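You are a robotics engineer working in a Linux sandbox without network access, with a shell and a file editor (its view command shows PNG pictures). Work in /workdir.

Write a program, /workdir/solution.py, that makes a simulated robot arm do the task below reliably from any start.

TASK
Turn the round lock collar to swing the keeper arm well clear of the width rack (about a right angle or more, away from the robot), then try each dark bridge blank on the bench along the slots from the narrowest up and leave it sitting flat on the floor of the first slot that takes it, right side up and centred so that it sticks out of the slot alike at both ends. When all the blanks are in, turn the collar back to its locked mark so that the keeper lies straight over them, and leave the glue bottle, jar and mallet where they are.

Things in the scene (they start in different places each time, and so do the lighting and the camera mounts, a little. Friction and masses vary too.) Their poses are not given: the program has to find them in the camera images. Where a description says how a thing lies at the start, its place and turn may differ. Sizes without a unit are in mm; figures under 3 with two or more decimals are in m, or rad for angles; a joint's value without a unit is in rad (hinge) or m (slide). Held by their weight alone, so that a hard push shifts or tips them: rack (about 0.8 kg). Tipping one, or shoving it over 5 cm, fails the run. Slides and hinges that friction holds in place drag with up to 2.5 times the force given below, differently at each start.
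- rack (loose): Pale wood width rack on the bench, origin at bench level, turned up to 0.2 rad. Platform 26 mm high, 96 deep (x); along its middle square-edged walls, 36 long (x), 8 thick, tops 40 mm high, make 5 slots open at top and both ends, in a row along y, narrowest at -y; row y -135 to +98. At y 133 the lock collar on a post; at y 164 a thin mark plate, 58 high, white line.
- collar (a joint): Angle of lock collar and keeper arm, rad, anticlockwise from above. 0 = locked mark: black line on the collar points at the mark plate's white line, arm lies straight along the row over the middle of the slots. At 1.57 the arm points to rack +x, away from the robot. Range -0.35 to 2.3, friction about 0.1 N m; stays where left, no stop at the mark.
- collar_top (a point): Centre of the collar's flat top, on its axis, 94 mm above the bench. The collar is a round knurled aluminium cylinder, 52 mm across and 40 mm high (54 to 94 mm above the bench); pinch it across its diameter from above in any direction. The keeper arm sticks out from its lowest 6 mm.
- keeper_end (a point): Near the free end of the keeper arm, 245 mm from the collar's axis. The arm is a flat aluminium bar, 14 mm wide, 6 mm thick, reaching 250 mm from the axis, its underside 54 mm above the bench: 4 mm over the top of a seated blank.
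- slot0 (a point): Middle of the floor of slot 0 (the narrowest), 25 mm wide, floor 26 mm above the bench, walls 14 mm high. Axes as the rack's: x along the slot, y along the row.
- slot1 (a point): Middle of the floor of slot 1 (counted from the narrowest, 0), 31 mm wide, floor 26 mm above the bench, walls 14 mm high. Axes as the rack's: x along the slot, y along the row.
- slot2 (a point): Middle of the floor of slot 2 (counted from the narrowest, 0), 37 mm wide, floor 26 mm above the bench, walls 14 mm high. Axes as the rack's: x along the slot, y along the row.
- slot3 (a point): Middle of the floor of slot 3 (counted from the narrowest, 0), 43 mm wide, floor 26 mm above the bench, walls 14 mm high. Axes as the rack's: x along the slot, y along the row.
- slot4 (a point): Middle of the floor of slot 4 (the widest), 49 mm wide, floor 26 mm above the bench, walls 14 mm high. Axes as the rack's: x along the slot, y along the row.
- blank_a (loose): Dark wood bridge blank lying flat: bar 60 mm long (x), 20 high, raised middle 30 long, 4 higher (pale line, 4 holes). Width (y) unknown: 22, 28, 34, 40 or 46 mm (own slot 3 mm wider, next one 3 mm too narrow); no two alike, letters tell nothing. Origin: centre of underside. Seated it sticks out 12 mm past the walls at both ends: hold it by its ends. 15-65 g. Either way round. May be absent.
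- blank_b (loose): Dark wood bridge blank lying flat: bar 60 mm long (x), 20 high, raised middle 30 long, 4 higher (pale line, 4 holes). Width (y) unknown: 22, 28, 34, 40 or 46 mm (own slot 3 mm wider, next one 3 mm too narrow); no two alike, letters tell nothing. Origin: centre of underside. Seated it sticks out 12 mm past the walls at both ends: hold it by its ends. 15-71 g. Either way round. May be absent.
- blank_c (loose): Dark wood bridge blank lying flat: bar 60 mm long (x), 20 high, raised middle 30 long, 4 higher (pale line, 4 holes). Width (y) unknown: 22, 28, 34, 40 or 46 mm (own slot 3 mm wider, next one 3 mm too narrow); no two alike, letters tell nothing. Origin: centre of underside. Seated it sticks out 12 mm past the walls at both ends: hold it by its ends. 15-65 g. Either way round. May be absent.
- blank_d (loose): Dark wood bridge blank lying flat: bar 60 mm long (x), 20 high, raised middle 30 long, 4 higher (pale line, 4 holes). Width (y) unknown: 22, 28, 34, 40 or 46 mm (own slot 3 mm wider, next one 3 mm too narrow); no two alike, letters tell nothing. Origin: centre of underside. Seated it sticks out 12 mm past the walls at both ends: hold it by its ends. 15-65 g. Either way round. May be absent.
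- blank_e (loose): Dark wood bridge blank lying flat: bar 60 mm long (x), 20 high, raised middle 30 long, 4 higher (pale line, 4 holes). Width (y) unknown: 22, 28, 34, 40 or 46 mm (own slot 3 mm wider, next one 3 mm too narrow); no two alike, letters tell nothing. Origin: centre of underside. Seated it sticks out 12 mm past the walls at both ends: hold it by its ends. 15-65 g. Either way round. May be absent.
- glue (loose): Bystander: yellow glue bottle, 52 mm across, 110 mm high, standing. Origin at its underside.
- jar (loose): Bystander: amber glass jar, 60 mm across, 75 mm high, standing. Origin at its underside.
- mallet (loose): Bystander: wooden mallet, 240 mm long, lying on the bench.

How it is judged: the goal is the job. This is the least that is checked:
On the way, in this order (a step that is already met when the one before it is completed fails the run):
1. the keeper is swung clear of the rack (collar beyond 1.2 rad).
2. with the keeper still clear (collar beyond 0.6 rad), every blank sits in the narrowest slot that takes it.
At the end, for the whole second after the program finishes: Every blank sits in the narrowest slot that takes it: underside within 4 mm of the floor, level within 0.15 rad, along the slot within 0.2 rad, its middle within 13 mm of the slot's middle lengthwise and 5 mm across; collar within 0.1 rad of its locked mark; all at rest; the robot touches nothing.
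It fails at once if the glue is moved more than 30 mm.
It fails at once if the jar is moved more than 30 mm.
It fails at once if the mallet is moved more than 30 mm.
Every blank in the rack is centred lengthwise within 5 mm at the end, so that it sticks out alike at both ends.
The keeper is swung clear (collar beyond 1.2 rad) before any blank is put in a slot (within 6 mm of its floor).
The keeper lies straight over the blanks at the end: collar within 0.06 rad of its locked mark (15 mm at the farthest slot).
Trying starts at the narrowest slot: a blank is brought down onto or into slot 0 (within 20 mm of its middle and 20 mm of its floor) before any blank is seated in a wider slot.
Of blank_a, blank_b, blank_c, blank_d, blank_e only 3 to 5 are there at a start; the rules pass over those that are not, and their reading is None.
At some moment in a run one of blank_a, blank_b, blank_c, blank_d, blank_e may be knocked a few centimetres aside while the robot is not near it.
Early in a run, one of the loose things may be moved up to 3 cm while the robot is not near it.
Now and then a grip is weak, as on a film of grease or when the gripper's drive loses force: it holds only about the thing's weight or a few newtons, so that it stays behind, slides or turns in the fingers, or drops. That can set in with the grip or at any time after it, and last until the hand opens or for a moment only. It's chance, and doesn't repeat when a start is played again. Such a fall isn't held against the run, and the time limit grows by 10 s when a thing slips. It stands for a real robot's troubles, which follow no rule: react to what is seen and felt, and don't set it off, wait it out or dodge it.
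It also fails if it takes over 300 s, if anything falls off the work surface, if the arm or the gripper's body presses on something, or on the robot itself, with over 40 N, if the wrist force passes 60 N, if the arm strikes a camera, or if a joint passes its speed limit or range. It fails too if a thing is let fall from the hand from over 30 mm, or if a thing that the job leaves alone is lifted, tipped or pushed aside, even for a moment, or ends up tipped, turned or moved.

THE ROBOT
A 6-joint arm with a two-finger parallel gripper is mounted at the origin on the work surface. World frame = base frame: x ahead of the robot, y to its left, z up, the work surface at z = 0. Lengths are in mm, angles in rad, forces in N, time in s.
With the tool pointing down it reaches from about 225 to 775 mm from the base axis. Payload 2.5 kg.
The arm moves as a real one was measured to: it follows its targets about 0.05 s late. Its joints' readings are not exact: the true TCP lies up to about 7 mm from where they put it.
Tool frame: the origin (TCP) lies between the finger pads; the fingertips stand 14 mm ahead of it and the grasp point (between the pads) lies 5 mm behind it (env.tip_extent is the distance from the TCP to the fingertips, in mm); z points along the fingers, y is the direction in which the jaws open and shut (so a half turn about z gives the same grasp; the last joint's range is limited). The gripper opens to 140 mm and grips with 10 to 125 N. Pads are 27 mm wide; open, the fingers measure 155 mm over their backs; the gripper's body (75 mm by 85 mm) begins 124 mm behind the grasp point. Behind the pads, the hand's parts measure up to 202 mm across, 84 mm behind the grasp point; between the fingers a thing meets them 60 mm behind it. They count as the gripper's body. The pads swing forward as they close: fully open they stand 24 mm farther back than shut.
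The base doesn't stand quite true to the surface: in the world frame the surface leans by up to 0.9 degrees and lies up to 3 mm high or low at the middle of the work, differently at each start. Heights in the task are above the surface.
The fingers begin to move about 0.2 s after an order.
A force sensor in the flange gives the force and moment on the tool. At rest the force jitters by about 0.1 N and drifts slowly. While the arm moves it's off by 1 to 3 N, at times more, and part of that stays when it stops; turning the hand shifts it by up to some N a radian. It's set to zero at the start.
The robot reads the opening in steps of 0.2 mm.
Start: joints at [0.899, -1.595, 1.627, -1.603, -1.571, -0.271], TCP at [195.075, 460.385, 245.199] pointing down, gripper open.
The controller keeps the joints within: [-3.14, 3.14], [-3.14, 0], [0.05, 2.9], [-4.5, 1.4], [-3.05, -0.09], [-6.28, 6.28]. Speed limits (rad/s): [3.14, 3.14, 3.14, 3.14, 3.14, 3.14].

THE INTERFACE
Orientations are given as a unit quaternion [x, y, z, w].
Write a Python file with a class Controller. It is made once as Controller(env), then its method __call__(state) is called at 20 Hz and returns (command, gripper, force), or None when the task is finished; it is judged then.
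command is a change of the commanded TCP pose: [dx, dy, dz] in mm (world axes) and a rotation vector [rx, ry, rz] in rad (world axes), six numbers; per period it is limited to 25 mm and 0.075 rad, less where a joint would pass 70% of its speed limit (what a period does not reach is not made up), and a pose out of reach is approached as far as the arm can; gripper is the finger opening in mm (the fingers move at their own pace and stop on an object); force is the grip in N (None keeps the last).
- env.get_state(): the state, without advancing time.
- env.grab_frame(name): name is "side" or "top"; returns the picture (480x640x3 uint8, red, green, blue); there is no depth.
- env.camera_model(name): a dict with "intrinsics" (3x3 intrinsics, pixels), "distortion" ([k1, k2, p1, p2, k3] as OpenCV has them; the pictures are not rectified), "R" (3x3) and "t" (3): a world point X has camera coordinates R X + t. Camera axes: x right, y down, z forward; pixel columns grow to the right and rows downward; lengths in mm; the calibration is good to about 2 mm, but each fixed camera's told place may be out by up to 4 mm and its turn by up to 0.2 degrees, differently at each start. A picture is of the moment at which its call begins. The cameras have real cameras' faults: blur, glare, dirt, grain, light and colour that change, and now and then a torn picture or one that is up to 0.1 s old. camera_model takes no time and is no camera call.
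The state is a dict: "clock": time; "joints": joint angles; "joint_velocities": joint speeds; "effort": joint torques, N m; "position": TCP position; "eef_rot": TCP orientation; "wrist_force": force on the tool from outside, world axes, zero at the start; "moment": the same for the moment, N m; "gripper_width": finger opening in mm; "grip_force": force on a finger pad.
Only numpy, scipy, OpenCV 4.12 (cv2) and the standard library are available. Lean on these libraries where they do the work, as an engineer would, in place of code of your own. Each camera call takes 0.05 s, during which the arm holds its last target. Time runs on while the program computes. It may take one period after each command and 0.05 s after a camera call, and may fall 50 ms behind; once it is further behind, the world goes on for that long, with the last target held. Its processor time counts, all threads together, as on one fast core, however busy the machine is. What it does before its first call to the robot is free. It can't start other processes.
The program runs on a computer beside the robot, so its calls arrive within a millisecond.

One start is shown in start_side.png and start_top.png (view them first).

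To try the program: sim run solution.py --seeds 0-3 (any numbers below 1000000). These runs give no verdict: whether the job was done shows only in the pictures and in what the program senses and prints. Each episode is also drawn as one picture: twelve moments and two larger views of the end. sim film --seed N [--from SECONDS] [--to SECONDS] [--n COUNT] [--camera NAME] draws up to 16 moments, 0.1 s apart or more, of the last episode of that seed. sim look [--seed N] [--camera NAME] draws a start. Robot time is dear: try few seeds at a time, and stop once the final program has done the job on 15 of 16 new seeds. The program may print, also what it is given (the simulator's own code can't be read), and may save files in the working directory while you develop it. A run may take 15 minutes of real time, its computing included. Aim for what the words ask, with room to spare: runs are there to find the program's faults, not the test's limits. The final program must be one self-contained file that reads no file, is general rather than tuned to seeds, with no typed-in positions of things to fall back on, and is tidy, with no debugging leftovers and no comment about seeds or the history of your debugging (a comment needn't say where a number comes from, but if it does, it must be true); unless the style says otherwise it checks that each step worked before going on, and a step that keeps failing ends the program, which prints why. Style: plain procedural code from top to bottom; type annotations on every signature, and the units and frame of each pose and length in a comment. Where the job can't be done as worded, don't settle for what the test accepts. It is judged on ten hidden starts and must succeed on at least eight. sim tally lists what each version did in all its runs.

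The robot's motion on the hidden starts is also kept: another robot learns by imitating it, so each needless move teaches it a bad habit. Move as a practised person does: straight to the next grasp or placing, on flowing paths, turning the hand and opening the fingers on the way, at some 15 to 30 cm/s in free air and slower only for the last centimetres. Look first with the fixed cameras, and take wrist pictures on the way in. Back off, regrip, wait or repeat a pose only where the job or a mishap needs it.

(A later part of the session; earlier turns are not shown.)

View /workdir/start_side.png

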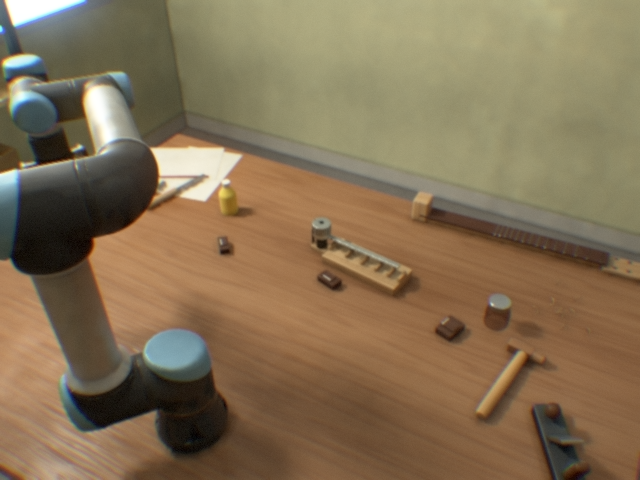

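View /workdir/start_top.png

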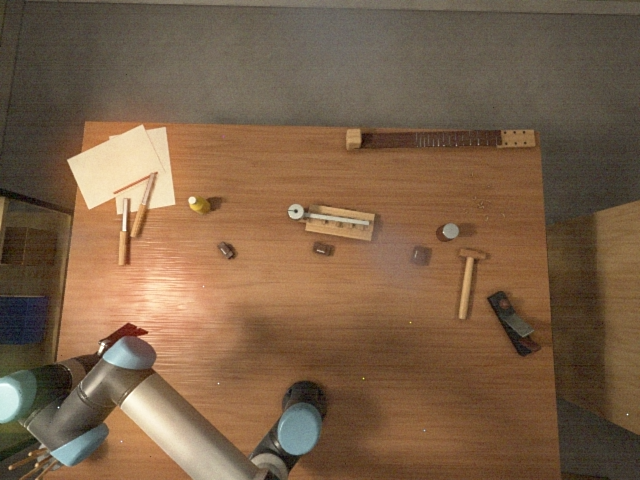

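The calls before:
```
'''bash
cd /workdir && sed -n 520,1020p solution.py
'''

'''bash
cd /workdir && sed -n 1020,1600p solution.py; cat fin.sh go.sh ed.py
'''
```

```text

def measure_collar(cell: Cell, top: Picture) -> bool:
    """Read the collar's angle from the keeper's two edges, if they show."""
    axis = on_rack(cell.rack, 0, COLLAR_Y)
    angle, contrast = spot_keeper(top, axis)
    radii, sides = np.array(list(product(range(60, 245, 5), (1, -1))), float).T
    points = place(np.column_stack([7 * sides, -radii, 0 * radii]), *axis, 60, angle)
    misses, shown = find_edges(top, points, place(np.outer(sides, (1, 0, 0)), 0, 0, 0, angle), metalness, 6)
    if contrast < 0.08 or shown.sum() < 20:
        return False
    turn, _ = solve_robustly(np.column_stack([radii * sides, sides ** 2])[shown], misses[shown])
    cell.collar = angle + turn - cell.rack[YAW]
    return True


def find_rack(cell: Cell, top: Picture) -> bool:
    """Find the rack afresh: the disc that has a keeper, then the platform that goes with it."""
    axes = [*spot_discs(top, COLLAR_TOP_Z, COLLAR_DIAMETER / 2, metalness), on_rack(cell.rack, 0, COLLAR_Y)]
    axis = max(axes, key=lambda axis: spot_keeper(top, axis)[1])
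    yaws = np.arange(-0.6, 0.6, 0.01)
    rim = [(sign * x, y, FLOOR_Z) for x in (42, 54) for sign in (-1, 1) for y in range(-260, -40, 8)]
    colours, shown = sample(top, np.array([place(rim, *axis, 0, yaw) for yaw in yaws]))
    (inside, outside), (inside_shown, outside_shown) = np.split(paleness(colours), 2, 1), np.split(shown, 2, 1)
    yaw = yaws[(np.clip(inside - outside, -0.2, 0.2) * inside_shown * outside_shown).mean(1).argmax()]
    before, cell.rack = cell.rack, np.append(place((0, -COLLAR_Y, 0), *axis, 0, yaw), yaw)
    if measure_rack(cell, top) and measure_collar(cell, top):
        return True
    cell.rack = before
    return False


def look_at_rack(cell: Cell) -> Picture:
    """Take top pictures until the rack is found in one, and return that one."""
    for _ in range(ATTEMPTS):
        top = take_picture(cell, "top")
        if find_rack(cell, top):
            return top
    raise StepFailed("the rack and its keeper are not to be made out")


def rack_has_moved(cell: Cell) -> bool:
    """Glance with the side camera: does the platform match its last picture better elsewhere?"""
    xs, ys = np.arange(-100, 100, 2.0), np.arange(-185, 145, 2.0)
    points = place(np.stack(np.broadcast_arrays(xs[None], ys[:, None], FLOOR_Z), -1), *cell.rack)
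    (old, old_shown), (new, new_shown) = (
        sample(picture, points) for picture in (cell.rack_view, take_picture(cell, "side", steady=False)))
    old, new = fine_detail(old, 1), fine_detail(new, 1)
    shown = cv2.erode(old_shown & new_shown, np.ones((9, 9)))
    reach = 20  # pixels of 2 mm
    if shown[reach:-reach, reach:-reach].mean() < 0.3:
        return False
    score = cv2.matchTemplate(new * shown, (old * shown)[reach:-reach, reach:-reach], cv2.TM_CCORR)
    return score.max() > 1.12 * score[reach - 1:reach + 2, reach - 1:reach + 2].max()


def filled_slots(cell: Cell) -> list[int]:
    return [blank.slot for blank in cell.blanks if blank.slot is not None]


def loose_blanks(cell: Cell) -> list[Blank]:
    return [blank for blank in cell.blanks if blank.slot is None]


def footprint(camera: Camera, look: Array) -> Array:
    """Corners of a blank as this camera sees it (mm, seen frame)."""
    x, y = BLANK_LENGTH / 2, look[WIDTH] / 2
    return place(box(-x, x, -y, y, 0, BLANK_HEIGHT), *pose_for(camera, look))


def find_bystanders(cell: Cell, top: Picture) -> None:
    """Note the two tall things to fly over: the jar by its metal lid and the bottle by its colour."""
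    cell.bystanders = []
    for feature, z, height in ((metalness, 75, 75), (yellowness, 50, 110)):
        spots = [spot for spot in spot_discs(top, z, 29, feature)
                 if not over_rack(cell.rack, spot, 80) and not near_bystander(cell, spot)]
        cell.bystanders += [np.array([*spot, 40, height]) for spot in spots[:1]]


def near_bystander(cell: Cell, point: Array) -> bool:
    """Whether a seen-frame point (mm) may be part of the jar or the bottle."""
    return any(np.linalg.norm(point[:2] - thing[:2]) < 60 for thing in cell.bystanders)


# ---------------------------------------------------------------------------------- finding the blanks

def centre_line(top: Picture, line: Array, z: float) -> Array:
    """Slide a pale line's x, y, angle (mm and rad, seen frame) along it to its middle."""
    along = np.arange(-22.0, 23)
    comb = [[(x, across, 0) for x in along] for across in (-5, 0, 5)]
    left, middle, right = sample(top, place(comb, *line[:2], z, line[2]))[0][..., 2]
    ridge = middle - np.maximum(left, right)
    weights = np.clip(ridge / max(ridge.max(), 1), 0.15, 0.45) - 0.15
    return line + (*direction(line[2]) * (weights @ along) / (weights.sum() + 1e-9), 0)


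def spot_lines(top: Picture, z: float) -> list[Array]:
    """Short pale lines on dark ground at height z, as x, y, angle (mm and rad, seen frame)."""
    view, points = plan_view(top, z, 2.5)
    red, _, blue = cv2.split(view)
    ground = cv2.medianBlur(np.clip(red, 1, 255).astype(np.uint8), 61).astype(np.float32)
    dark = 1 - cv2.GaussianBlur(cv2.morphologyEx(red, cv2.MORPH_OPEN, np.ones((3, 3))), (0, 0), 2) / ground
    ridge = cv2.GaussianBlur(cv2.morphologyEx(blue, cv2.MORPH_TOPHAT, np.ones((5, 5))) / ground, (0, 0), 1.5)
    comb = [(along, across, 0) for across in (-5, 0, 5) for along in range(-10, 11, 4)]
    trials = np.array(list(product((-2, 0, 2), (-2, 0, 2), np.arange(36) * np.pi / 36)))
    combs = np.array([place(comb, dx, dy, 0, angle) for dx, dy, angle in trials])
    lines = []
    for spot in zip(*peaks(ridge * np.clip(dark, 0, 1), 8, 0.0012, 24)):
        colours, shown = sample(top, combs + points[spot])
        left, middle, right = np.split(colours[..., 2], 3, axis=1)
        score = np.sort(middle - np.maximum(left, right), axis=1)[:, :4].mean(1) / ground[spot]
        if score.max() > 0.03 and dark[spot] > 0.035 and shown.all():
            lines.append(centre_line(top, trials[score.argmax()] + (*points[spot][:2], 0), z))
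    return lines


def looks_from_line(line: Array, z: float, widths: Iterable[float], shade: Array, flips: Iterable[int]) -> list[Array]:
    """The blanks, resting at height z (mm), that could carry this pale line."""
    yaws = [line[2] + flip * np.pi for flip in flips]
    return [np.array([*place((0, LINE_INSET - width / 2, 0), *line[:2], z, yaw), yaw, width, *shade, 0, 0])
            for yaw, width in product(yaws, widths)]


def find_shade_and_shift(cell: Cell, top: Picture, side: Picture, lines: list[Array]) -> None:
    """Find from a few blanks how the two cameras disagree and which way the shadows fall."""
    def cost(picture: Picture, shade: Array, shift: Array) -> float:
        return sum(np.log(min(misfit(patch, changed(look, SIDE, shift))
                              for look in looks_from_line(line, 0, (25, 38), shade, (0, 1))))
                   for line, patch in zip(lines, patches[picture.camera.name]) if patch.share > 0.5)

    regions = [drum(*line[:2], 54, 0, BLANK_HEIGHT) for line in lines]
    patches = {picture.camera.name: [cut_patch(picture, [region], 1, rack_solids(cell, picture.camera))
                                     for region in regions] for picture in (top, side)}
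    steps = (-12.0, -4.0, 4.0, 12.0)
    cell.side_shift = min(map(np.array, product(steps, steps)), key=lambda shift: cost(side, np.zeros(2), shift))
    cell.shade = min((1.1 * direction(angle) for angle in np.arange(8) * np.pi / 4),
                     key=lambda shade: cost(top, shade, cell.side_shift) + cost(side, shade, cell.side_shift))


def blank_patch(picture: Picture, look: Array, margin: int, avoid: list[Array]) -> Patch:
    """The pixels of a blank and its shadow, with `margin` more all round."""
    corners = footprint(picture.camera, look)
    return cut_patch(picture, [corners, shadow(corners, look)], margin, avoid)


def rack_solids(cell: Cell, camera: Camera) -> list[Array]:
    """The platform and the collar as this camera sees them (mm, seen frame)."""
    pose = cell.rack + (*cell.side_shift, 0, 0) if camera.name == "side" else cell.rack
    solids = box(-48, 48, -135, 98, 0, FLOOR_Z), drum(0, COLLAR_Y, COLLAR_DIAMETER / 2, 0, COLLAR_TOP_Z)
    return [place(solid, *pose) for solid in solids]


def measure_blank(cell: Cell, top: Picture, side: Picture, line: Array, others: list[Array]) -> Optional[Blank]:
    """Fit a blank on the bench to both pictures, starting from its line; None if it is no blank.

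    `others` are the looks of the other blanks, whose pixels are left out.
    """
    others = [other for other in others if np.linalg.norm(other[XY] - line[:2]) < 130]
    avoid = {name: rack_solids(cell, camera) + [footprint(camera, other) for other in others]
             for name, camera in cell.cameras.items()}

    def close_patches(look: Array, margin: int) -> list[Patch]:
        patches = [blank_patch(picture, look, margin, avoid[picture.camera.name]) for picture in (top, side)]
        return [patch for patch in patches if patch.share > 0.4]

    patches = [cut_patch(picture, [drum(*point, 50, 0, BLANK_HEIGHT)], margin, avoid[picture.camera.name])
               for picture, point, margin in ((top, line[:2], 1), (side, line[:2] + cell.side_shift, 2))]
    if patches[0].share < 0.4:
        return None
    patches = [patch for patch in patches if patch.share > 0.3]
    starts = [align_side(patches[-1], look, cell.side_shift)
              for look in looks_from_line(line, 0, (23, 38), cell.shade, (0, 1))]
    if not any(misfit(patch, look) < (0.4 if patch.camera is top.camera else 0.25)
               for look in starts for patch in close_patches(look, 2)):
        return None
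    loose = {X: 5, Y: 5, YAW: 0.2, WIDTH: 8, SHADE_X: 0.4, SHADE_Y: 0.4, SIDE_X: 10, SIDE_Y: 10}
    look = min((fit(patches, look, loose, 3) for look in starts),  # a wrong fit tends to need an odd shadow
               key=lambda look: joint_misfit(patches, look) * (1 + np.sum((look[SHADE] - cell.shade) ** 2)))
    patches = close_patches(look, 4)
    look = fit(patches, look, loose, 5)
    if not any(shows_blank(patch, look, near_bystander(cell, line)) for patch in patches):
        return None
    doubt = 1.5 + 8 * max(misfit(patches[-1], look) - 0.07, 0)  # mm
    odds = np.exp(-0.5 * ((APPARENT_WIDTHS - look[WIDTH]) / doubt) ** 2) + 1e-4
    return Blank(look, odds / odds.sum(), side, look[POSE].copy())


def shows_blank(patch: Patch, look: Array, strict: bool) -> bool:
    """Whether a patch shows a dark bar with a pale line here; `strict` asks for a closer fit."""
    _, _, _, top, line, ground = colours_of(patch, look)[:6]
    darker, paler = 1 - top[0] / ground[0], (line[2] - top[2]) / ground[0]
    most_misfit, least_darker, least_paler = {"top": (0.44, 0.07, 0.1), "side": (0.12, 0.2, 0.45)}[patch.camera.name]
    return (misfit(patch, look) < most_misfit * (0.55 if strict else 1) and look[WIDTH] < 51
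            and darker > least_darker and paler > max(darker, least_paler))


def find_bench_blanks(cell: Cell, top: Picture, side: Picture, lines: list[Array]) -> list[Blank]:
    """The blanks that carry these lines, each once. A second pass redoes those with a close neighbour."""
    found: dict[int, Blank] = {}
    for second_pass, (k, line) in product((False, True), enumerate(lines)):
        others = [blank.look for j, blank in found.items() if j != k]
        nearest = min((np.linalg.norm(other[XY] - line[:2]) for other in others), default=np.inf)
        if nearest > 32 and (nearest < 90 or not second_pass):
            blank = measure_blank(cell, top, side, line, others)
            if blank:
                found[k] = blank
    return list(found.values())


def bench_lines(cell: Cell, top: Picture) -> list[Array]:
    """The pale lines away from the rack, as x, y, angle (mm and rad, seen frame)."""
    collar = on_rack(cell.rack, 0, COLLAR_Y)
    return [line for line in spot_lines(top, BLANK_HEIGHT)
            if not over_rack(cell.rack, line, 10) and np.linalg.norm(line[:2] - collar) > 45]


def share_out_slots(cell: Cell) -> None:
    """Sharpen the loose blanks' odds with the fact that no two blanks are alike."""
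    blanks = loose_blanks(cell)
    free = [slot for slot in range(len(SLOT_Y)) if slot not in filled_slots(cell)]
    if len(blanks) > len(free):
        raise StepFailed("there seem to be more blanks than free slots")
    odds = np.zeros((len(blanks), len(SLOT_Y)))
    for slots in permutations(free, len(blanks)):
        odds[range(len(blanks)), slots] += np.prod([blank.odds[slot] + 1e-9 for blank, slot in zip(blanks, slots)])
    for blank, row in zip(blanks, odds):
        if blank.odds.max() < 1:
            blank.odds = 0.999 * row / row.sum() + 1e-4


def looks_unchanged(cell: Cell, blank: Blank, side: Picture) -> bool:
    """Whether a side picture shows what the last one did where a blank lay; true also if it is hidden."""
    avoid = rack_solids(cell, side.camera)
    avoid += [footprint(side.camera, other.look) for other in loose_blanks(cell) if other is not blank]
    both = Picture(side.camera, side.image, side.visible & blank.view.visible)
    patch = cut_patch(both, [footprint(side.camera, blank.look)], 1, avoid)
    if patch.share < 0.5:
        return True
    (u, v), (height, width) = patch.origin, patch.grid.shape[1:]
    old, new = (fine_detail(picture.image[v:v + height, u:u + width], 0.7).ravel()[patch.keep]
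                for picture in (blank.view, side))
    return np.corrcoef(old, new)[0, 1] > 0.68


def disturbed_blanks(cell: Cell, blanks: list[Blank]) -> list[Blank]:
    """Those of some blanks on the bench that a glance with the side camera, and then a steady look, finds changed."""
    blanks = [blank for blank in blanks if blank.look[Z] == 0]
    for steady in (False, True):
        if blanks:
            side = take_picture(cell, "side", steady)
            blanks = [blank for blank in blanks if not looks_unchanged(cell, blank, side)]
    return blanks


def find_again(cell: Cell, blank: Blank) -> bool:
    """Measure a disturbed blank anew near where it lay. False if it does not show from above."""
    top, side = take_picture(cell, "top"), take_picture(cell, "side")
    others = [other.look for other in loose_blanks(cell) if other is not blank]
    lines = [line for line in bench_lines(cell, top) if np.linalg.norm(line[:2] - blank.look[XY]) < 100
             and all(np.linalg.norm(line[:2] - other[XY]) > 32 for other in others)]
    for line in lines:
        found = measure_blank(cell, top, side, line, others)
        if found and abs(found.look[WIDTH] - blank.look[WIDTH]) < 5:
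            print("a blank has been moved")
            blank.look, blank.view = found.look, side
            return True
    return False


def platform_colours(cell: Cell, top: Picture) -> Array:
    """Colours along the platform's two bare margins, as far as they show."""
    margins = [[(x, y, FLOOR_Z) for y in range(-130, 95, 5)] for x in (-42, 42)]
    colours, shown = sample(top, place(margins, *cell.rack))
    return colours[shown > 0]


def seating_error(cell: Cell, top: Picture, slot: int) -> Optional[float]:
    """How far (mm, rack x) the blank in a slot is off centre: inf if it is gone, None if it is hidden.

    Both its ends must show dark wood and the platform beyond them none. The distance goes by the far end's edge.
    """
    ys = SLOT_Y[slot] + np.linspace(-0.3, 0.3, 7) * APPARENT_WIDTHS[slot]
    xs = (-25, -22, -19, 19, 22, 25, -42, -40, -38, 38, 40, 42)
    colours, shown = sample(top, place([[(x, y, FLOOR_Z + 20) for y in ys] for x in xs], *cell.rack))
    if not shown.all():
        return None
    wood, platform = (0.06 * darkness(part) - yellowness(part)
                      for part in (colours.reshape(4, -1, 3).mean(1), platform_colours(cell, top)))
    ends, beyond = np.split(wood - np.median(platform), 2)
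    if ends.min() < 0.055 or np.any(beyond > 0.7 * ends):
        return np.inf
    far_end = place([(BLANK_LENGTH / 2, y, FLOOR_Z + 20) for y in ys], *cell.rack)
    misses, found = find_edges(top, far_end, place([(1, 0, 0)] * len(ys), 0, 0, 0, cell.rack[YAW]), blankness, 12)
    return float(np.median(misses)) if found.sum() > 3 else np.inf


def check_seating(cell: Cell, top: Picture) -> list[Blank]:
    """The seated blanks that show to be gone or off centre. The others serve to trim the next placings."""
    seated = [blank for blank in cell.blanks if blank.slot is not None]
    errors = {blank: error for blank in seated if (error := seating_error(cell, top, blank.slot)) is not None}
    untrimmed = [error - blank.trim for blank, error in errors.items() if abs(error) < 9]
    if untrimmed:
        cell.trim = -0.7 * float(np.median(untrimmed))
    return [blank for blank, error in errors.items() if abs(error) > 4]


def unseat_displaced(cell: Cell, top: Picture) -> list[Blank]:
    """Count the blanks that fail `check_seating` as loose again, and return them."""
    displaced = check_seating(cell, top)
    for blank in displaced:
        print(f"the blank in slot {blank.slot} is not where it should be")
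        blank.slot = None
    return displaced


def find_on_rack(cell: Cell, top: Picture, blank: Blank) -> bool:
    """Look for a blank that lies astray on the rack: a pale line on dark wood that no seated one explains.

    Its new look has z = FLOOR_Z if it has only slid along its own slot, and WALL_Z if it may lie anyhow.
    If it proves to be centred after all, it counts as seated again.
    """
    own, width = blank.odds.argmax(), APPARENT_WIDTHS[blank.odds.argmax()]
    platform = platform_colours(cell, top)
    face = [(x, y * width, 20) for x in (-25, -20, -8, 0, 8, 20, 25) for y in (-0.4, -0.2, 0, 0.2, 0.4)]
    edge = [(x, y * (width / 2 + 4), 20) for x in range(-24, 25, 6) for y in (-1, 1)]
    edge += [(x, y * width, 20) for x in (-35, 35) for y in (-0.3, 0, 0.3)]
    found = []
    for line in spot_lines(top, SEATED_TOP_Z):
        x, y = in_rack_frame(cell.rack, line)
        along_slots = abs(nearest_heading(line[2] - cell.rack[YAW], 0)) < 0.2 and abs(x) < 12
        if not over_rack(cell.rack, line, 30) or (along_slots and any(
                abs(y - SLOT_Y[slot]) < APPARENT_WIDTHS[slot] / 2 + 1 for slot in filled_slots(cell))):
            continue
        looks = [look for turn in np.arange(-0.12, 0.13, 0.04)
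                 for look in looks_from_line(line + (0, 0, turn), FLOOR_Z, [width], cell.shade, (0, 1))]
        inside, outside = (darkness(sample(top, np.array([place(points, *look[POSE]) for look in looks]))[0])
                           for points in (face, edge))
        best = (np.percentile(inside, 25, axis=1) + inside.mean(1) - outside.mean(1)).argmax()
        stripe = sample(top, place([[(x, 0, 0) for x in range(-8, 9, 4)]], *line[:2], SEATED_TOP_Z, line[2]))[0]
        depth = np.percentile(inside[best], 25) - np.median(darkness(platform))
        whiteness = np.median(metalness(stripe)) - np.median(metalness(platform))
        found.append((depth + 2 * whiteness, looks[best]))
    score, look = max(found, key=lambda item: item[0], default=(0, None))
    if score < 0.3:
        return False
    x, y = in_rack_frame(cell.rack, look)
    in_own_slot = (blank.odds[own] == 1 and abs(y - SLOT_Y[own]) < 4 and abs(x) < 46
                   and abs(nearest_heading(look[YAW] - cell.rack[YAW], 0)) < 0.25)
    if in_own_slot and abs(x) < 24:
        look[POSE] = (*on_rack(cell.rack, x, SLOT_Y[own]), FLOOR_Z, cell.rack[YAW])
    blank.look = changed(look, Z, FLOOR_Z if in_own_slot else WALL_Z)
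    blank.slot = int(own) if in_own_slot and abs(x) < 2.5 else None
    return True


def fingers_fit(cell: Cell, blank: Blank, heading: float, opening: float) -> bool:
    """Whether the fingers, this far open (mm), can come down round a blank without meeting anything."""
    camera = cell.cameras["top"]
    solids = [footprint(camera, other.look) for other in loose_blanks(cell) if other is not blank]
    solids += [place(solid, *cell.rack) for solid in (box(-48, 48, -135, 98, 0, 0), box(-30, 30, 98, 168, 0, 0))]
    outlines = [cv2.convexHull(solid[:, :2].astype(np.float32)) for solid in solids]
    reach = opening / 2 + 13
    hand = cv2.convexHull(place(box(-reach, reach, -16, 16, 0, 0), *blank.look[:3], heading)[:, :2].astype(np.float32))
    return all(cv2.intersectConvexConvex(hand, outline)[0] <= 0 for outline in outlines)


# ---------------------------------------------------------------------------------- the bench's height

def plane_terms(point: Array) -> Array:
    """What the bench plane's coefficients multiply at a point (mm, world frame)."""
    return np.array([1.0, point[0], point[1]])


def add_height_clue(cell: Cell, terms: Array, value: float, spread: float) -> None:
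    """Add the equation terms . bench = value +- spread (mm) and solve for the bench plane again."""
    cell.height_clues.append(np.append(terms, value) / spread)
    clues = np.array(cell.height_clues)
    cell.bench = np.linalg.lstsq(clues[:, :3], clues[:, 3], rcond=None)[0]


def guess_bench(cell: Cell) -> None:
    """A first plane: roughly level at z = 0, leaning as the blanks' parallax between the cameras says."""
    middle = np.mean([blank.look[:2] for blank in cell.blanks], axis=0)
    add_height_clue(cell, plane_terms(middle), 0, 5)
    add_height_clue(cell, np.array([0, 1, 0]), 0, 0.008)
    add_height_clue(cell, np.array([0, 0, 1]), 0, 0.008)
    mean_shift = np.mean([blank.look[SIDE] for blank in cell.blanks], axis=0)
    for blank in cell.blanks:
        side, top = ((blank.look[:2] - cell.cameras[name].centre[:2]) / cell.cameras[name].centre[2]
                     for name in ("side", "top"))
        rise = (blank.look[SIDE] - mean_shift) @ (side - top) / np.sum((side - top) ** 2)
        add_height_clue(cell, plane_terms(blank.look) - plane_terms(middle), rise, 2)


def to_world(cell: Cell, point: Array) -> Array:
    """World x, y of a seen-frame point (mm)."""
    return place(READING_BIAS, *(point[:2] + cell.offset), 0, np.arctan2(point[1], point[0]))[:2]


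def bench_z(cell: Cell, point: Array) -> float:
    """World z of the bench under a point (mm)."""
    return float(cell.bench @ plane_terms(point))


# ---------------------------------------------------------------------------------- moving

def orientation(pose: Array) -> Rotation:
    """The tool frame of a hand pose, in world axes."""
    down = Rotation.from_matrix([[0, 1, 0], [1, 0, 0], [0, 0, -1]])
    return Rotation.from_rotvec((*pose[4:], 0)) * Rotation.from_rotvec((0, 0, pose[3])) * down


def order(cell: Cell, pose: Array) -> Command:
    """The command that takes the hand to this pose in one period."""
    turn = (orientation(pose) * orientation(cell.target).inv()).as_rotvec()
    cell.previous, cell.target = cell.target, np.array(pose, float)
    return np.append((cell.target - cell.previous)[:3], turn), cell.opening, cell.grip


def moved_by(cell: Cell, x: float, y: float, z: float) -> Array:
    """The ordered hand pose, shifted (mm, world frame)."""
    return cell.target + (x, y, z, 0, 0, 0)


def hand_pose(point: Array, z: float, heading: float) -> Array:
    """The hand pointing straight down (mm and rad, world frame)."""
    return np.array([point[0], point[1], z, heading, 0, 0])


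def tip_reach(cell: Cell, opening: float) -> float:
    """From the TCP down to the fingertips (mm); the pads swing back as they open."""
    return cell.env.tip_extent - 24 * (opening / 140) ** 2.45


def hang(cell: Cell) -> float:
    """From the TCP down to the lowest point of the hand and its load (mm)."""
    return tip_reach(cell, BLANK_LENGTH) + (TIP_HEIGHT if cell.held else 0)


def dropped(cell: Cell) -> bool:
    return cell.held > 0 and cell.state["gripper_width"] < cell.held - 8


def follow(cell: Cell, corners: list[Array], end_speed: float = 0.0, rounding: float = 11.0) -> Steps:
    """Flow through hand poses, rounding the corners (mm); brakes early if the blank is dropped."""
    metric = np.array([1, 1, 1, TURN_RADIUS, TURN_RADIUS, TURN_RADIUS])
    corners = np.array([cell.target, *corners]) * metric
    marks = np.append(0, np.cumsum(np.linalg.norm(np.diff(corners, axis=0), axis=1) + 1e-6))
    count = max(int(marks[-1]), 20)
    path = np.column_stack([np.interp(np.linspace(0, marks[-1], count), marks, column) for column in corners.T])
    mirrored = np.pad(path, ((count - 1, count - 1), (0, 0)), "reflect", reflect_type="odd")
    sigma = min(rounding * count / marks[-1], count / 5)
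    path = gaussian_filter1d(mirrored, sigma, axis=0)[count - 1:2 * count - 1]
    lengths = np.linalg.norm(np.diff(path, axis=0), axis=1) + 1e-9
    bend = np.linalg.norm(np.diff(np.diff(path, axis=0) / lengths[:, None], axis=0), axis=1) / lengths[1:]
    start_speed = np.linalg.norm((cell.target - cell.previous) * metric) / PERIOD
    speed = np.array([start_speed, *np.minimum(np.sqrt(SPEED_UP / (bend + 1e-9)), CRUISE_SPEED), end_speed])
    for k in range(1, count):
        speed[k] = min(speed[k], np.sqrt(speed[k - 1] ** 2 + 2 * SPEED_UP * lengths[k - 1]))
    for k in reversed(range(count - 1)):
        speed[k] = min(speed[k], np.sqrt(speed[k + 1] ** 2 + 2 * SLOW_DOWN * lengths[k]))
    times = np.append(0, np.cumsum(2 * lengths / (speed[1:] + speed[:-1])))
    for moment in np.linspace(0, times[-1], int(times[-1] / PERIOD) + 2)[1:]:
        if dropped(cell):
            yield from brake(cell)
            return
        yield order(cell, np.array([np.interp(moment, times, column) for column in path.T]) / metric)


def brake(cell: Cell) -> Steps:
    while np.linalg.norm((cell.target - cell.previous)[:3]) > 1.5:
        yield order(cell, cell.target + 0.55 * (cell.target - cell.previous))
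    yield order(cell, cell.target)


def obstacles(cell: Cell) -> Array:
    """Everything to fly over, as upright cylinders: x, y (world frame), radius and height, in mm."""
    rack = cell.rack
    things = [(*on_rack(rack, 0, y), 30, WALL_Z) for y in range(-120, 100, 30)]
    things += [(*on_rack(rack, 0, SLOT_Y[slot]), 25, SEATED_TOP_Z) for slot in filled_slots(cell)]
    things += [(*on_rack(rack, 0, COLLAR_Y), 26, COLLAR_TOP_Z), (*on_rack(rack, 0, 164), 15, 58)]
    things += [(*on_rack(rack, *(r * direction(cell.collar - np.pi / 2) + (0, COLLAR_Y))), 12, 60)
               for r in range(40, 251, 30)]
    things += [(*blank.look[:2], 30, blank.look[Z] + BLANK_HEIGHT) for blank in loose_blanks(cell)]
    return np.array([(*to_world(cell, np.array(thing)), *thing[2:]) for thing in things + cell.bystanders])


def travel(cell: Cell, goal: Array, end_speed: float = 0.0) -> Steps:
    """Go to a hand pose along the line that a string would take, drawn taut over all in the way."""
    share = np.linspace(0, 1, 41)
    route = cell.target + share[:, None] * (goal - cell.target)
    things = obstacles(cell)
    apart = things[None, :, :2] - route[:, None, :2]
    jaws = direction(route[:, 3]).T[:, None]
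    along = np.abs((apart * jaws).sum(-1)) - max(cell.opening, BLANK_LENGTH) / 2 - 14
    across = np.abs(apart[..., 0] * jaws[..., 1] - apart[..., 1] * jaws[..., 0]) - (23 if cell.held else 14)
    near = np.hypot(np.maximum(along, 0), np.maximum(across, 0)) < things[:, 2] + 20
    tops = np.maximum((near * things[:, 3]).max(1), BLANK_HEIGHT)
    needed = tops + [bench_z(cell, pose) for pose in route] + hang(cell) + CLEARANCE
    route[:, 2] = np.maximum(route[:, 2], needed)
    hull = ConvexHull(np.vstack([np.column_stack([share, route[:, 2]]), (0, -1e3), (1, -1e3)])).vertices
    yield from follow(cell, [*route[np.sort(hull[hull < len(route)])], goal], end_speed)
```

```text
    yield from follow(cell, [*route[np.sort(hull[hull < len(route)])], goal], end_speed)


def wait_for_fingers(cell: Cell, done: Callable[[float], bool]) -> Steps:
    """Hold still until `done` accepts the opening (mm), for a second at most."""
    for _ in range(20):
        yield order(cell, cell.target)
        if done(cell.state["gripper_width"]):
            return


def let_go(cell: Cell, opening: float) -> Steps:
    """Open the fingers to `opening` (mm) and wait until they are clear."""
    cell.opening, cell.held = opening, 0.0
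    yield from wait_for_fingers(cell, lambda width: width > opening - 10)


def wrench(cell: Cell) -> Array:
    """The force sensor's force and moment (N and N m, world axes)."""
    return np.append(cell.state["wrist_force"], cell.state["moment"])


def creep_down(cell: Cell, lowest: float, speed: float) -> Steps:
    """Sink until something bears the hand (returns that Contact) or the TCP is at `lowest` (mm, world z)."""
    recent, heights = [wrench(cell)], [cell.state["position"][2]]
    while cell.target[2] > lowest and not dropped(cell):
        yield order(cell, moved_by(cell, 0, 0, -speed * PERIOD))
        free, height = np.median(recent[-5:], axis=0), cell.state["position"][2]
        if (wrench(cell) - free)[2] > 2.5 or wrench(cell)[2] > 12:
            yield order(cell, cell.target)
            if (wrench(cell) - free)[2] > 4 or wrench(cell)[2] > 12:
                return Contact(height, wrench(cell) - free, True)
        recent.append(wrench(cell))
        heights.append(height)
        if cell.held and len(recent) > 6:  # a weak grip lets the blank slide, so the force stays small
            rise = recent[-3:] - np.median(recent[2:-3], axis=0)  # the first readings still show the braking
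            rubbing = np.abs(rise[:, 3:5] @ direction(cell.target[3])) * 1000 / WRIST_TO_TCP  # N from a wall
            if np.all(rise[:, 2] > (0.5 if cell.grip_gave else np.maximum(0.8, 2.2 * rubbing))):
                return Contact(heights[-3], rise.mean(0), False)
    return None


# ---------------------------------------------------------------------------------- the collar

def servo_load(cell: Cell) -> Array:
    """The wrench on the hand as the joints' giving way tells it (like `wrench`, but free of drift)."""
    points, axes = arm_axes(cell.state["joints"])
    levers = (np.array([cell.state["position"], points[5]])[:, None] - points) / 1000
    at_tcp, at_wrist = (np.vstack([np.cross(axes, lever).T, axes.T]) for lever in levers)
    due = cell.previous + 0.1 * (cell.target - cell.previous)  # the arm runs most of a period late
    give = np.append((cell.state["position"] - due[:3]) / 1000,
                     (Rotation.from_quat(cell.state["eef_rot"]) * orientation(due).inv()).as_rotvec())
    torques = JOINT_STIFFNESS * np.linalg.solve(at_tcp, give)
    torques[5] = 0  # the last joint lags because it is turning
    return np.linalg.solve(at_wrist.T, torques)


def pinch_collar(cell: Cell) -> Steps:
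    """Close until one pad touches, step the hand over to centre it, and grip.

    Returns the force sensor's reading from before the touch, or None if the collar was missed.
    """
    jaw = direction(cell.target[3])
    cell.grip = COLLAR_GRIP
    recent = [wrench(cell)] * 2
    while cell.state["gripper_width"] > COLLAR_DIAMETER + 1:
        cell.opening = max(cell.opening - 2, COLLAR_DIAMETER - 12)
        yield order(cell, cell.target)
        recent.append(wrench(cell))
        push = np.cross(UP, (recent[-1] - recent[-3])[3:])[:2] @ jaw * 1000 / WRIST_TO_TCP
        if abs(push) > 0.5 and len(recent) > 6:
            gap = np.sign(push) * max(cell.state["gripper_width"] - COLLAR_DIAMETER, 0) / 2
            for _ in range(2):
                yield order(cell, moved_by(cell, *(jaw * gap / 2), 0))
            break
        if len(recent) > 40:
            break
    cell.opening = COLLAR_DIAMETER - 12
    yield from wait_for_fingers(cell, lambda _: cell.state["grip_force"] > 0.6 * COLLAR_GRIP)
    return np.median(recent[-8:], axis=0) if abs(cell.state["gripper_width"] - COLLAR_DIAMETER) < 6 else None


def twist_collar(cell: Cell, angle: float, unloaded: Array) -> Steps:
    """Turn the gripped collar, bearing down on it and yielding in every other direction.

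    `unloaded` is the force sensor's reading with the hand free.
    Returns the TCP's x, y and heading (mm and rad, world frame) along the turn, cut short if the
    fingers slide down the collar or the keeper meets something.
    """
    start, twist = cell.target.copy(), cell.state["moment"][2]
    lever = -PRESS_LEVER / 1000 * np.append(direction(cell.rack[YAW] + np.pi / 2), 0)
    share = np.linspace(0, 1, int((0.5 + abs(angle) / 1.05) / PERIOD))
    headings = start[3] + angle * np.concatenate([[0] * 3, share ** 2 * (3 - 2 * share), [1] * 2])
    drift, drift_rate = unloaded.copy(), np.zeros(6)  # the sensor's error, and how it grows per rad of turn
    orbit = 0j  # the TCP's path round the axis, learnt on the way: mm per rad as x + iy at heading 0
    track = []
    for heading in headings:
        turn, surprise = heading - cell.target[3], np.clip(wrench(cell) - servo_load(cell) - drift, -4, 4)
        drift_rate += 2.5 * turn * surprise
        drift += turn * drift_rate + min(4 * abs(turn), 0.15) * surprise
        force, moment = np.split(wrench(cell) - drift, 2)
        moment += np.cross(WRIST_TO_TCP / 1000 * UP, force) - np.cross(lever, COLLAR_PRESS * UP)
        step = turn * np.exp(1j * heading)
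        give = 0.05 * complex(*force[:2])
        orbit += 40 * give * np.conj(step)
        shift = give + orbit * step
        pose = cell.target + (*np.clip([shift.real, shift.imag, 0.03 * (force[2] - COLLAR_PRESS)], -1, 1),
                              0, *np.clip(0.001 * moment[:2], -0.002, 0.002))
        pose[3], pose[4:] = heading, np.clip(pose[4:], -0.05, 0.05)
        if pose[2] < start[2] - 5 or abs(cell.state["moment"][2] - twist) > 0.8:
            break
        track.append((*cell.state["position"][:2], cell.previous[3]))
        yield order(cell, pose)
    return np.array(track)


def axis_of_turn(track: Array) -> Array:
    """World x, y (mm) of the collar's axis, which lies midway between the pads all along the track."""
    jaws = direction(track[:, 2]).T
    return np.linalg.lstsq(jaws, (jaws * track[:, :2]).sum(1), rcond=None)[0]


def draw_back(cell: Cell) -> Steps:
    """Clear the top camera's view of the rack and measure it afresh. Returns the picture."""
    point = on_rack(cell.rack, 0, COLLAR_Y) + (-160, 70)
    yield from travel(cell, hand_pose(point, 150, cell.target[3]))
    return look_at_rack(cell)


def follow_rack(cell: Cell) -> Steps:
    """While the rack is still empty, check on the way in that it lies where it did. True if not."""
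    if filled_slots(cell) or cell.rack_view is None or not rack_has_moved(cell):
        return False
    print("the rack has been moved")
    yield from brake(cell)
    yield from draw_back(cell)
    cell.rack_view = take_picture(cell, "side", steady=False)
    return True


def reach_for_collar(cell: Cell) -> Steps:
    """Bring the open fingers down round the collar, watching for the rack to have been moved."""
    def grasp(rise: float) -> Array:
        axis = to_world(cell, on_rack(cell.rack, 0, COLLAR_Y))
        z = bench_z(cell, axis) + COLLAR_TIP_Z + tip_reach(cell, COLLAR_DIAMETER) + rise
        return hand_pose(axis, z, cell.rack[YAW] + cell.collar - KEEPER_OPEN)  # open, the jaws lie along the slots

    cell.opening = COLLAR_OPENING
    if np.linalg.norm((grasp(0) - cell.target)[:3]) < 12:  # only a new grip is needed
        yield from follow(cell, [changed(grasp(0), 3, cell.target[3])])
        return
    for _ in range(ATTEMPTS):
        yield from travel(cell, grasp(34), HOVER_SPEED)
        if not (yield from follow_rack(cell)):
            yield from follow(cell, [grasp(0)])
            if not (yield from follow_rack(cell)):
                return
    raise StepFailed("the rack does not stay put")


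def turn_collar(cell: Cell, goal: float) -> Steps:
    """Take hold of the collar, turn it to `goal` (rad from the mark) and let go.

    Returns the world x, y (mm) of its axis if the hand has opened it far enough to feel that out.
    """
    yield from reach_for_collar(cell)
    heading = cell.target[3]
    unloaded = yield from pinch_collar(cell)
    track = None if unloaded is None else (yield from twist_collar(cell, goal - cell.collar, unloaded))
    turned = cell.target[3] - heading
    cell.collar += turned
    yield from let_go(cell, BLANK_OPENING)
    return axis_of_turn(track[3:]) if turned > 0.9 else None


def glance_at_keeper(cell: Cell) -> Optional[float]:
    """The collar's angle (rad from the mark) as the side camera gives it, roughly; None if it is hidden."""
    side = take_picture(cell, "side", steady=False)
    angle, contrast = spot_keeper(side, on_rack(cell.rack, 0, COLLAR_Y) + cell.side_shift)
    return angle - cell.rack[YAW] if contrast > 0.08 else None


def open_keeper(cell: Cell) -> Steps:
    """Swing the keeper clear, going by the side camera for whether it has followed the hand."""
    for _ in range(ATTEMPTS):
        axis = yield from turn_collar(cell, KEEPER_OPEN)
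        yield from follow_rack(cell)
        if axis is not None:
            cell.offset += axis - to_world(cell, on_rack(cell.rack, 0, COLLAR_Y))
        angle = glance_at_keeper(cell)
        if angle is not None and angle < KEEPER_CLEAR:
            cell.collar = angle
        if cell.collar > KEEPER_CLEAR:
            return
        print("the keeper has not swung clear")
    raise StepFailed("the collar will not turn open")


def close_keeper(cell: Cell) -> Steps:
    """Turn the collar to its mark and draw back to check it. Returns the last top picture."""
    for _ in range(ATTEMPTS):
        yield from turn_collar(cell, 0.0)
        if abs(cell.collar) > 0.2:  # the turn was cut short
            cell.collar = glance_at_keeper(cell) or cell.collar
            continue
        top = yield from draw_back(cell)
        if abs(cell.collar) < KEEPER_LOCKED:
            return top
        print(f"the collar is {cell.collar:.3f} rad off its mark")
    raise StepFailed("the collar will not come to its locked mark")


# ---------------------------------------------------------------------------------- the blanks

def first_survey(cell: Cell) -> None:
    """Find everything while the arm is still out of the cameras' way."""
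    side = cell.rack_view = take_picture(cell, "side")
    top = look_at_rack(cell)
    find_bystanders(cell, top)
    lines = bench_lines(cell, top)
    find_shade_and_shift(cell, top, side, lines[:3])
    cell.blanks = find_bench_blanks(cell, top, side, lines)
    if not cell.blanks:
        raise StepFailed("no blank is to be seen on the bench")
    cell.side_shift = np.median([blank.look[SIDE] for blank in cell.blanks], axis=0)
    share_out_slots(cell)
    guess_bench(cell)
    print(f"{len(cell.blanks)} blanks on the bench")


def survey_again(cell: Cell) -> Steps:
    """After a mishap, draw the arm out of the way and find the rack and the loose blanks anew."""
    print("drawing back for a new look")
    cell.opening, cell.held = BLANK_OPENING, 0.0
    yield from travel(cell, hand_pose(cell.home, cell.home[2], cell.target[3]))
    for _ in range(ATTEMPTS):
        side = cell.rack_view = take_picture(cell, "side")
        top = look_at_rack(cell)
        find_bystanders(cell, top)
        unseat_displaced(cell, top)
        known, found = loose_blanks(cell), find_bench_blanks(cell, top, side, bench_lines(cell, top))
        costs = [[np.linalg.norm(old.look[XY] - new.look[XY]) - 40 * np.log(old.odds @ new.odds + 1e-3)
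                  for new in found] for old in known]
        pairs = list(zip(*linear_sum_assignment(np.reshape(costs, (len(known), len(found))))))
        for old, new in pairs:
            known[old].look, known[old].view = found[new].look, side
        missing = [blank for k, blank in enumerate(known) if k not in dict(pairs)]
        if not missing or find_on_rack(cell, top, missing[0]):
            cell.blanks += [blank for k, blank in enumerate(found) if k not in dict(pairs).values()]
            share_out_slots(cell)
            return
    raise StepFailed("a blank is not to be found lying right side up")


def blank_left_over(cell: Cell, top: Picture) -> bool:
    """Whether a blank still shows on the bench."""
    lines = bench_lines(cell, top) if len(cell.blanks) < len(SLOT_Y) else []
    return bool(lines and find_bench_blanks(cell, top, take_picture(cell, "side"), lines))


def resting_height(cell: Cell, blank: Blank) -> float:
    """Height (mm above the bench) of the lowest surface that a blank may be lying on."""
    return FLOOR_Z if over_rack(cell.rack, blank.look, 0) else 0.0


def reach_for(cell: Cell, blank: Blank, crosswise: bool) -> Steps:
    """Bring the open fingers down round a blank's ends, or its sides. False if it has been disturbed."""
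    span = APPARENT_WIDTHS[blank.odds.argmax()] + 1 if crosswise else BLANK_LENGTH

    def grasp(rise: float) -> Array:
        point = to_world(cell, place((0, -CENTRE_BIAS, 0), *blank.look[POSE]))
        z = bench_z(cell, point) + resting_height(cell, blank) + TIP_HEIGHT + tip_reach(cell, span) + rise
        return hand_pose(point, z, nearest_heading(blank.look[YAW] + crosswise * np.pi / 2, cell.rack[YAW]))

    roomy = blank.look[Z] == 0 and fingers_fit(cell, blank, grasp(0)[3], span + 20)
    cell.opening, cell.grip = span + (20 if roomy or blank.look[Z] == FLOOR_Z else 12), BLANK_GRIP
    yield from travel(cell, grasp(34 + (blank.look[Z] == WALL_Z) * 14), HOVER_SPEED)
    near = [other for other in loose_blanks(cell) if np.linalg.norm(other.look[XY] - blank.look[XY]) < 130]
    # The fingers' shadows can pass for a change, so the hand backs off only once.
    blank.checked_again = not blank.checked_again and bool(disturbed_blanks(cell, near))
    if blank.checked_again:
        yield from brake(cell)
        return False
    if not roomy:  # feel the way down past whatever is near
        yield from follow(cell, [grasp(20)], TOUCH_SPEED)
        contact = yield from creep_down(cell, grasp(0)[2], TOUCH_SPEED)
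        if contact:
            yield from follow(cell, [changed(cell.target, 2, contact.height + 3)])
    elif cell.bench_touched:
        yield from follow(cell, [grasp(0)])
    else:
        yield from follow(cell, [grasp(-2)], TOUCH_SPEED)
        contact = yield from creep_down(cell, grasp(-24)[2], TOUCH_SPEED)
        if not contact:
            raise StepFailed("the fingertips do not find the bench")
        add_height_clue(cell, plane_terms(cell.target), contact.height - tip_reach(cell, cell.opening), 0.7)
        cell.bench_touched = True
        yield from follow(cell, [grasp(0)])
    return True


def can_take_by_ends(cell: Cell, blank: Blank) -> bool:
    """False for a blank that has been knocked to where its ends are out of reach."""
    return (blank.look[Z] > 0 or np.linalg.norm(blank.look[XY] - blank.spot[XY]) < 8
            or fingers_fit(cell, blank, blank.look[YAW], BLANK_LENGTH + 12))


def pick_up(cell: Cell, blank: Blank, crosswise: bool) -> Steps:
    """Grip a blank, looking over the rack while the fingers close. True if all is ready to lift it."""
    if not (yield from reach_for(cell, blank, crosswise)):
        return False
    span = APPARENT_WIDTHS[blank.odds.argmax()] + 1 if crosswise else BLANK_LENGTH
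    cell.opening = span - 16
    yield order(cell, cell.target)
    top = take_picture(cell, "top")
    displaced = []
    if measure_rack(cell, top) or find_rack(cell, top):
        measure_collar(cell, top)
        displaced = unseat_displaced(cell, top)
    in_the_way = [other for other in displaced if not find_on_rack(cell, top, other) or other.look[Z] != FLOOR_Z]
    yield from wait_for_fingers(cell, lambda width: cell.state["grip_force"] > 0.6 * BLANK_GRIP or width < span - 10)
    if abs(cell.state["gripper_width"] - span) < 6 and not in_the_way and cell.collar > KEEPER_CLEAR:
        cell.held, cell.grip_gave = span, False
        return True
    yield from let_go(cell, span + 14)
    return False


def contact_side(cell: Cell, load: Array) -> float:
    """Where a contact under the held blank lies along the row (mm from the TCP, rack y)."""
    fx, fy, fz, mx, my, mz = load * (1, 1, 1, 1000, 1000, 1000)
    lever = WRIST_TO_TCP + hang(cell)
    rows = np.array([[0, fz, mx - lever * fy], [-fz, 0, my + lever * fx], [fy, -fx, mz]]) / [[80], [80], [10]]
    point = np.linalg.lstsq(rows[:, :2], rows[:, 2], rcond=None)[0]
    return float(point @ direction(cell.rack[YAW] + np.pi / 2))


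def try_slot(cell: Cell, blank: Blank, slot: int, hold: Hold) -> Steps:
    """Bring the held blank down on a slot, edging away from a wall that it catches on.

    Returns "seated", "too narrow" or "slipped".
    """
    def pose(aside: float, z: float) -> Array:
        """The blank `aside` from the slot's middle along the row, its underside z above the bench (mm)."""
        point = to_world(cell, on_rack(cell.rack, cell.trim, SLOT_Y[slot] + aside))
        return hand_pose(point, bench_z(cell, point) + z + hold.drop, cell.rack[YAW])

    # A blank two sizes too wide may come to rest on a seated neighbour, 6 mm above the walls.
    crowded = blank.odds.argmax() > slot + 1 and any(abs(other - slot) == 1 for other in filled_slots(cell))
    first_touch = WALL_Z + 6 * crowded
    if not filled_slots(cell) and not over_rack(cell.rack, cell.target, 0):
        yield from travel(cell, pose(0, first_touch + 22), HOVER_SPEED)
        if not dropped(cell) and (yield from follow_rack(cell)):
            yield from travel(cell, pose(0, first_touch + 22), HOVER_SPEED)
        yield from follow(cell, [pose(0, first_touch + 6)], TRY_SPEED)
    else:
        yield from travel(cell, pose(0, first_touch + 5), TRY_SPEED)

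    middles = np.arange(-12, 12.01, 0.2)  # where the slot's middle may be for this grasp, mm
    belief = np.exp(-0.5 * (middles / 2.5) ** 2) + 0.02
    fits = blank.odds[:slot + 1].sum() / blank.odds.sum()
    belief, too_wide = belief * fits / belief.sum(), 1 - fits + 1e-3
    aside = 0.0
    while True:
        contact = yield from creep_down(cell, pose(aside, FLOOR_Z - hold.leeway - 2)[2], TRY_SPEED)
        if not contact:
            return "slipped"
        level = contact.height - pose(aside, 0)[2]
        if abs(level - FLOOR_Z) < hold.leeway:
            if blank.look[Z] == 0 and contact.firm:
                add_height_clue(cell, plane_terms(cell.target) - plane_terms(hold.picked),
                                contact.height - hold.picked[2] - FLOOR_Z, 1.5)
            return "seated"
        # A blank that has slid down in the fingers meets the floor almost as early as the walls.
        if level < WALL_Z - (3 if cell.grip_gave else hold.leeway) or not contact.firm:
            return "slipped"
        if not crowded:  # it rests on the walls, whose height is known
            hold.drop, hold.leeway = hold.drop + level - WALL_Z, 3.5
        vote = 0.42 * np.tanh(contact_side(cell, contact.load) / 6)
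        belief *= np.where(np.abs(middles - aside) < 1.1, 0.03, 0.5 - vote * np.sign(middles - aside))
        too_wide *= 0.6
        if belief.sum() < 0.012 * too_wide or too_wide < 1e-5:
            return "too narrow"
        aside = middles[np.convolve(belief, np.ones(11), "same").argmax()]
        lifted = [changed(point, 2, contact.height + rise)
                  for point, rise in ((cell.target, 2), (pose(aside, 0), 2), (pose(aside, 0), 1))]
        yield from follow(cell, lifted, TRY_SPEED, rounding=0.5)


def set_down(cell: Cell, blank: Blank, crosswise: bool) -> Steps:
    """Stand the held blank on its spot, feeling for the bench, and let go. False if it is lost on the way."""
    point = to_world(cell, place((0, -CENTRE_BIAS, 0), *blank.spot))
    z = bench_z(cell, point) + hang(cell)
    heading = nearest_heading(blank.spot[YAW] + crosswise * np.pi / 2, cell.rack[YAW])
    yield from travel(cell, hand_pose(point, z + 12, heading), TRY_SPEED)
    contact = yield from creep_down(cell, z - 14, TRY_SPEED)
    blank.look[POSE] = blank.spot
    yield from let_go(cell, cell.held + 16)
    return contact is not None


def seat_blank(cell: Cell, blank: Blank) -> Steps:
    """Pick a blank and try it in the free slots from the narrowest up.

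    Returns "seated", "grip again" if it lies where it did before, or "look again" after any other end.
    """
    crosswise = not can_take_by_ends(cell, blank)
    if not (yield from pick_up(cell, blank, crosswise)):
        return "look again"
    from_spot = blank.look[Z] == 0 and not crosswise
    if from_spot:
        blank.spot = blank.look[POSE].copy()
    hold = Hold(cell.target.copy(), cell.target[2] - bench_z(cell, cell.target) - blank.look[Z])
    taken = [other.odds.argmax() for other in cell.blanks if other is not blank and other.look[Z] == FLOOR_Z]
    slots = [slot for slot in range(blank.first_slot, len(SLOT_Y))
             if slot not in taken and blank.odds[slot:].sum() > 0.01]
    outcome = "to be set down"
    for slot in [] if crosswise or blank.look[Z] == WALL_Z else slots:
        blank.first_slot = slot
        outcome = yield from try_slot(cell, blank, slot, hold)
        print(f"slot {slot}: {outcome}")
        if outcome != "too narrow":
            break
    if outcome == "seated":
        blank.slot, blank.trim, blank.odds = slot, cell.trim, np.eye(len(SLOT_Y))[slot]
        blank.look[POSE] = (*on_rack(cell.rack, 0, SLOT_Y[slot]), FLOOR_Z, cell.rack[YAW])
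        yield from let_go(cell, BLANK_OPENING)
        return "seated"
    if outcome == "too narrow":  # either it sat askew in the hand or it is wider than it looked
        blank.first_slot = int(np.argmax(blank.odds > 1e-3))
        blank.odds = 0.9 * blank.odds + 0.1 * np.append(0, blank.odds[:-1])
    if dropped(cell):
        print("the blank has slipped out of the fingers")
        yield from let_go(cell, BLANK_OPENING)
        on_spot = np.linalg.norm(cell.target[:2] - hold.picked[:2]) < 20
    else:
        on_spot = (yield from set_down(cell, blank, crosswise)) and outcome == "slipped"
    return "grip again" if from_spot and on_spot else "look again"


def seat_all_blanks(cell: Cell) -> Steps:
    """Seat the blanks: any on the rack first, then the narrow ones, since that takes the fewest tries."""
    setbacks = 0
    while loose_blanks(cell):
        if cell.collar < KEEPER_CLEAR:
            yield from open_keeper(cell)
        lost = [blank for blank in disturbed_blanks(cell, loose_blanks(cell)) if not find_again(cell, blank)]
        blank = min(loose_blanks(cell),
                    key=lambda blank: (blank.look[Z] == 0, not can_take_by_ends(cell, blank), blank.odds.argmax()))
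        outcome = "look again" if blank in lost else (yield from seat_blank(cell, blank))
        setbacks = 0 if outcome == "seated" else setbacks + 1
        if setbacks > ATTEMPTS:
            raise StepFailed("a blank could not be seated")
        if outcome == "look again" or setbacks > 1:
            yield from survey_again(cell)


# ---------------------------------------------------------------------------------- the job

def do_job(cell: Cell) -> Steps:
    """Look, open the keeper, seat the blanks, lock up and check."""
    cell.cameras = {name: make_camera(name, cell.env.camera_model(name)) for name in ("top", "side")}
    jaw = Rotation.from_quat(cell.state["eef_rot"]).apply((0, 1, 0))
    cell.home = np.array(cell.state["position"])
    cell.target = cell.previous = hand_pose(cell.home, cell.home[2], np.arctan2(jaw[1], jaw[0]))
    first_survey(cell)
    false_alarm = False  # the keeper hides much of the blanks, so a look with it open has the last word
    for _ in range(ATTEMPTS):
        yield from seat_all_blanks(cell)
        top = yield from close_keeper(cell)
        if false_alarm or not (check_seating(cell, top) or blank_left_over(cell, top)):
            print(f"done: slots {sorted(filled_slots(cell))} filled, collar at {cell.collar:.3f} rad")
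            return
        print("a blank seems to be out of place")
        yield from open_keeper(cell)
        yield from survey_again(cell)
        false_alarm = not loose_blanks(cell)
    raise StepFailed("the blanks do not stay seated")


class Controller:
    """Runs the job one period at a time."""

    def __init__(self, env: Any) -> None:
        cv2.setNumThreads(1)
        self.cell = Cell(env)
        self.steps = do_job(self.cell)

    def __call__(self, state: dict[str, Any]) -> Optional[Command]:
        self.cell.state = state
        self.cell.grip_gave |= state["grip_force"] < 0.6 * BLANK_GRIP
        try:
            return next(self.steps, None)
        except StepFailed as failure:
            print(f"stopped: {failure}")
            return None
sim run solution.py --seeds $1 > fin_$1.log 2>&1
python3 - fin_$1.log <<'P'
import re,sys
t=open(sys.argv[1]).read()
for m in re.finditer(r'seed (\d+): (.*?)(?=\nseed \d+|\Z)',t,re.S):
    b=re.sub(r'peaks \(.*?\): |printed:','',m.group(2))
    print('seed',m.group(1),' | '.join(x.strip() for x in b.split('\n') if x.strip()).replace('too narrow','N').replace('slot ','s'))
P
cat solution.py dbg_tail.py > dbg.py; sim run dbg.py --seeds $1 > last.log 2>&1
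python3 - <<'P'
import re,os
t=open('last.log').read()
for m in re.finditer(r'seed (\d+): (.*?)(?=\nseed \d+|\Z)',t,re.S):
    k=re.search(r'KEY (\S+)',m.group(2))
    if k and os.path.exists('runs/k_%s.pkl'%k.group(1)): os.replace('runs/k_%s.pkl'%k.group(1),'runs/r%s.pkl'%m.group(1))
    b=re.sub(r'peaks \(.*?\): ','',m.group(2)); b=re.sub(r'KEY \S+|printed:','',b)
    print('seed',m.group(1),' | '.join(x.strip() for x in b.split('\n') if x.strip()).replace('too narrow','N').replace('slot ','s'))
P
grep -c drawn last.log >/dev/null; grep drawn last.log | head -1
def edit(pairs,f='solution.py'):
    s=open(f).read()
    for a,b in pairs:
        if isinstance(a,tuple):
            i=s.index(a[0]);j=s.index(a[1],i);s=s[:i]+b+s[j:]
        else:
            assert s.count(a)==1,(s.count(a),a);s=s.replace(a,b)
    open(f,'w').write(s)
```

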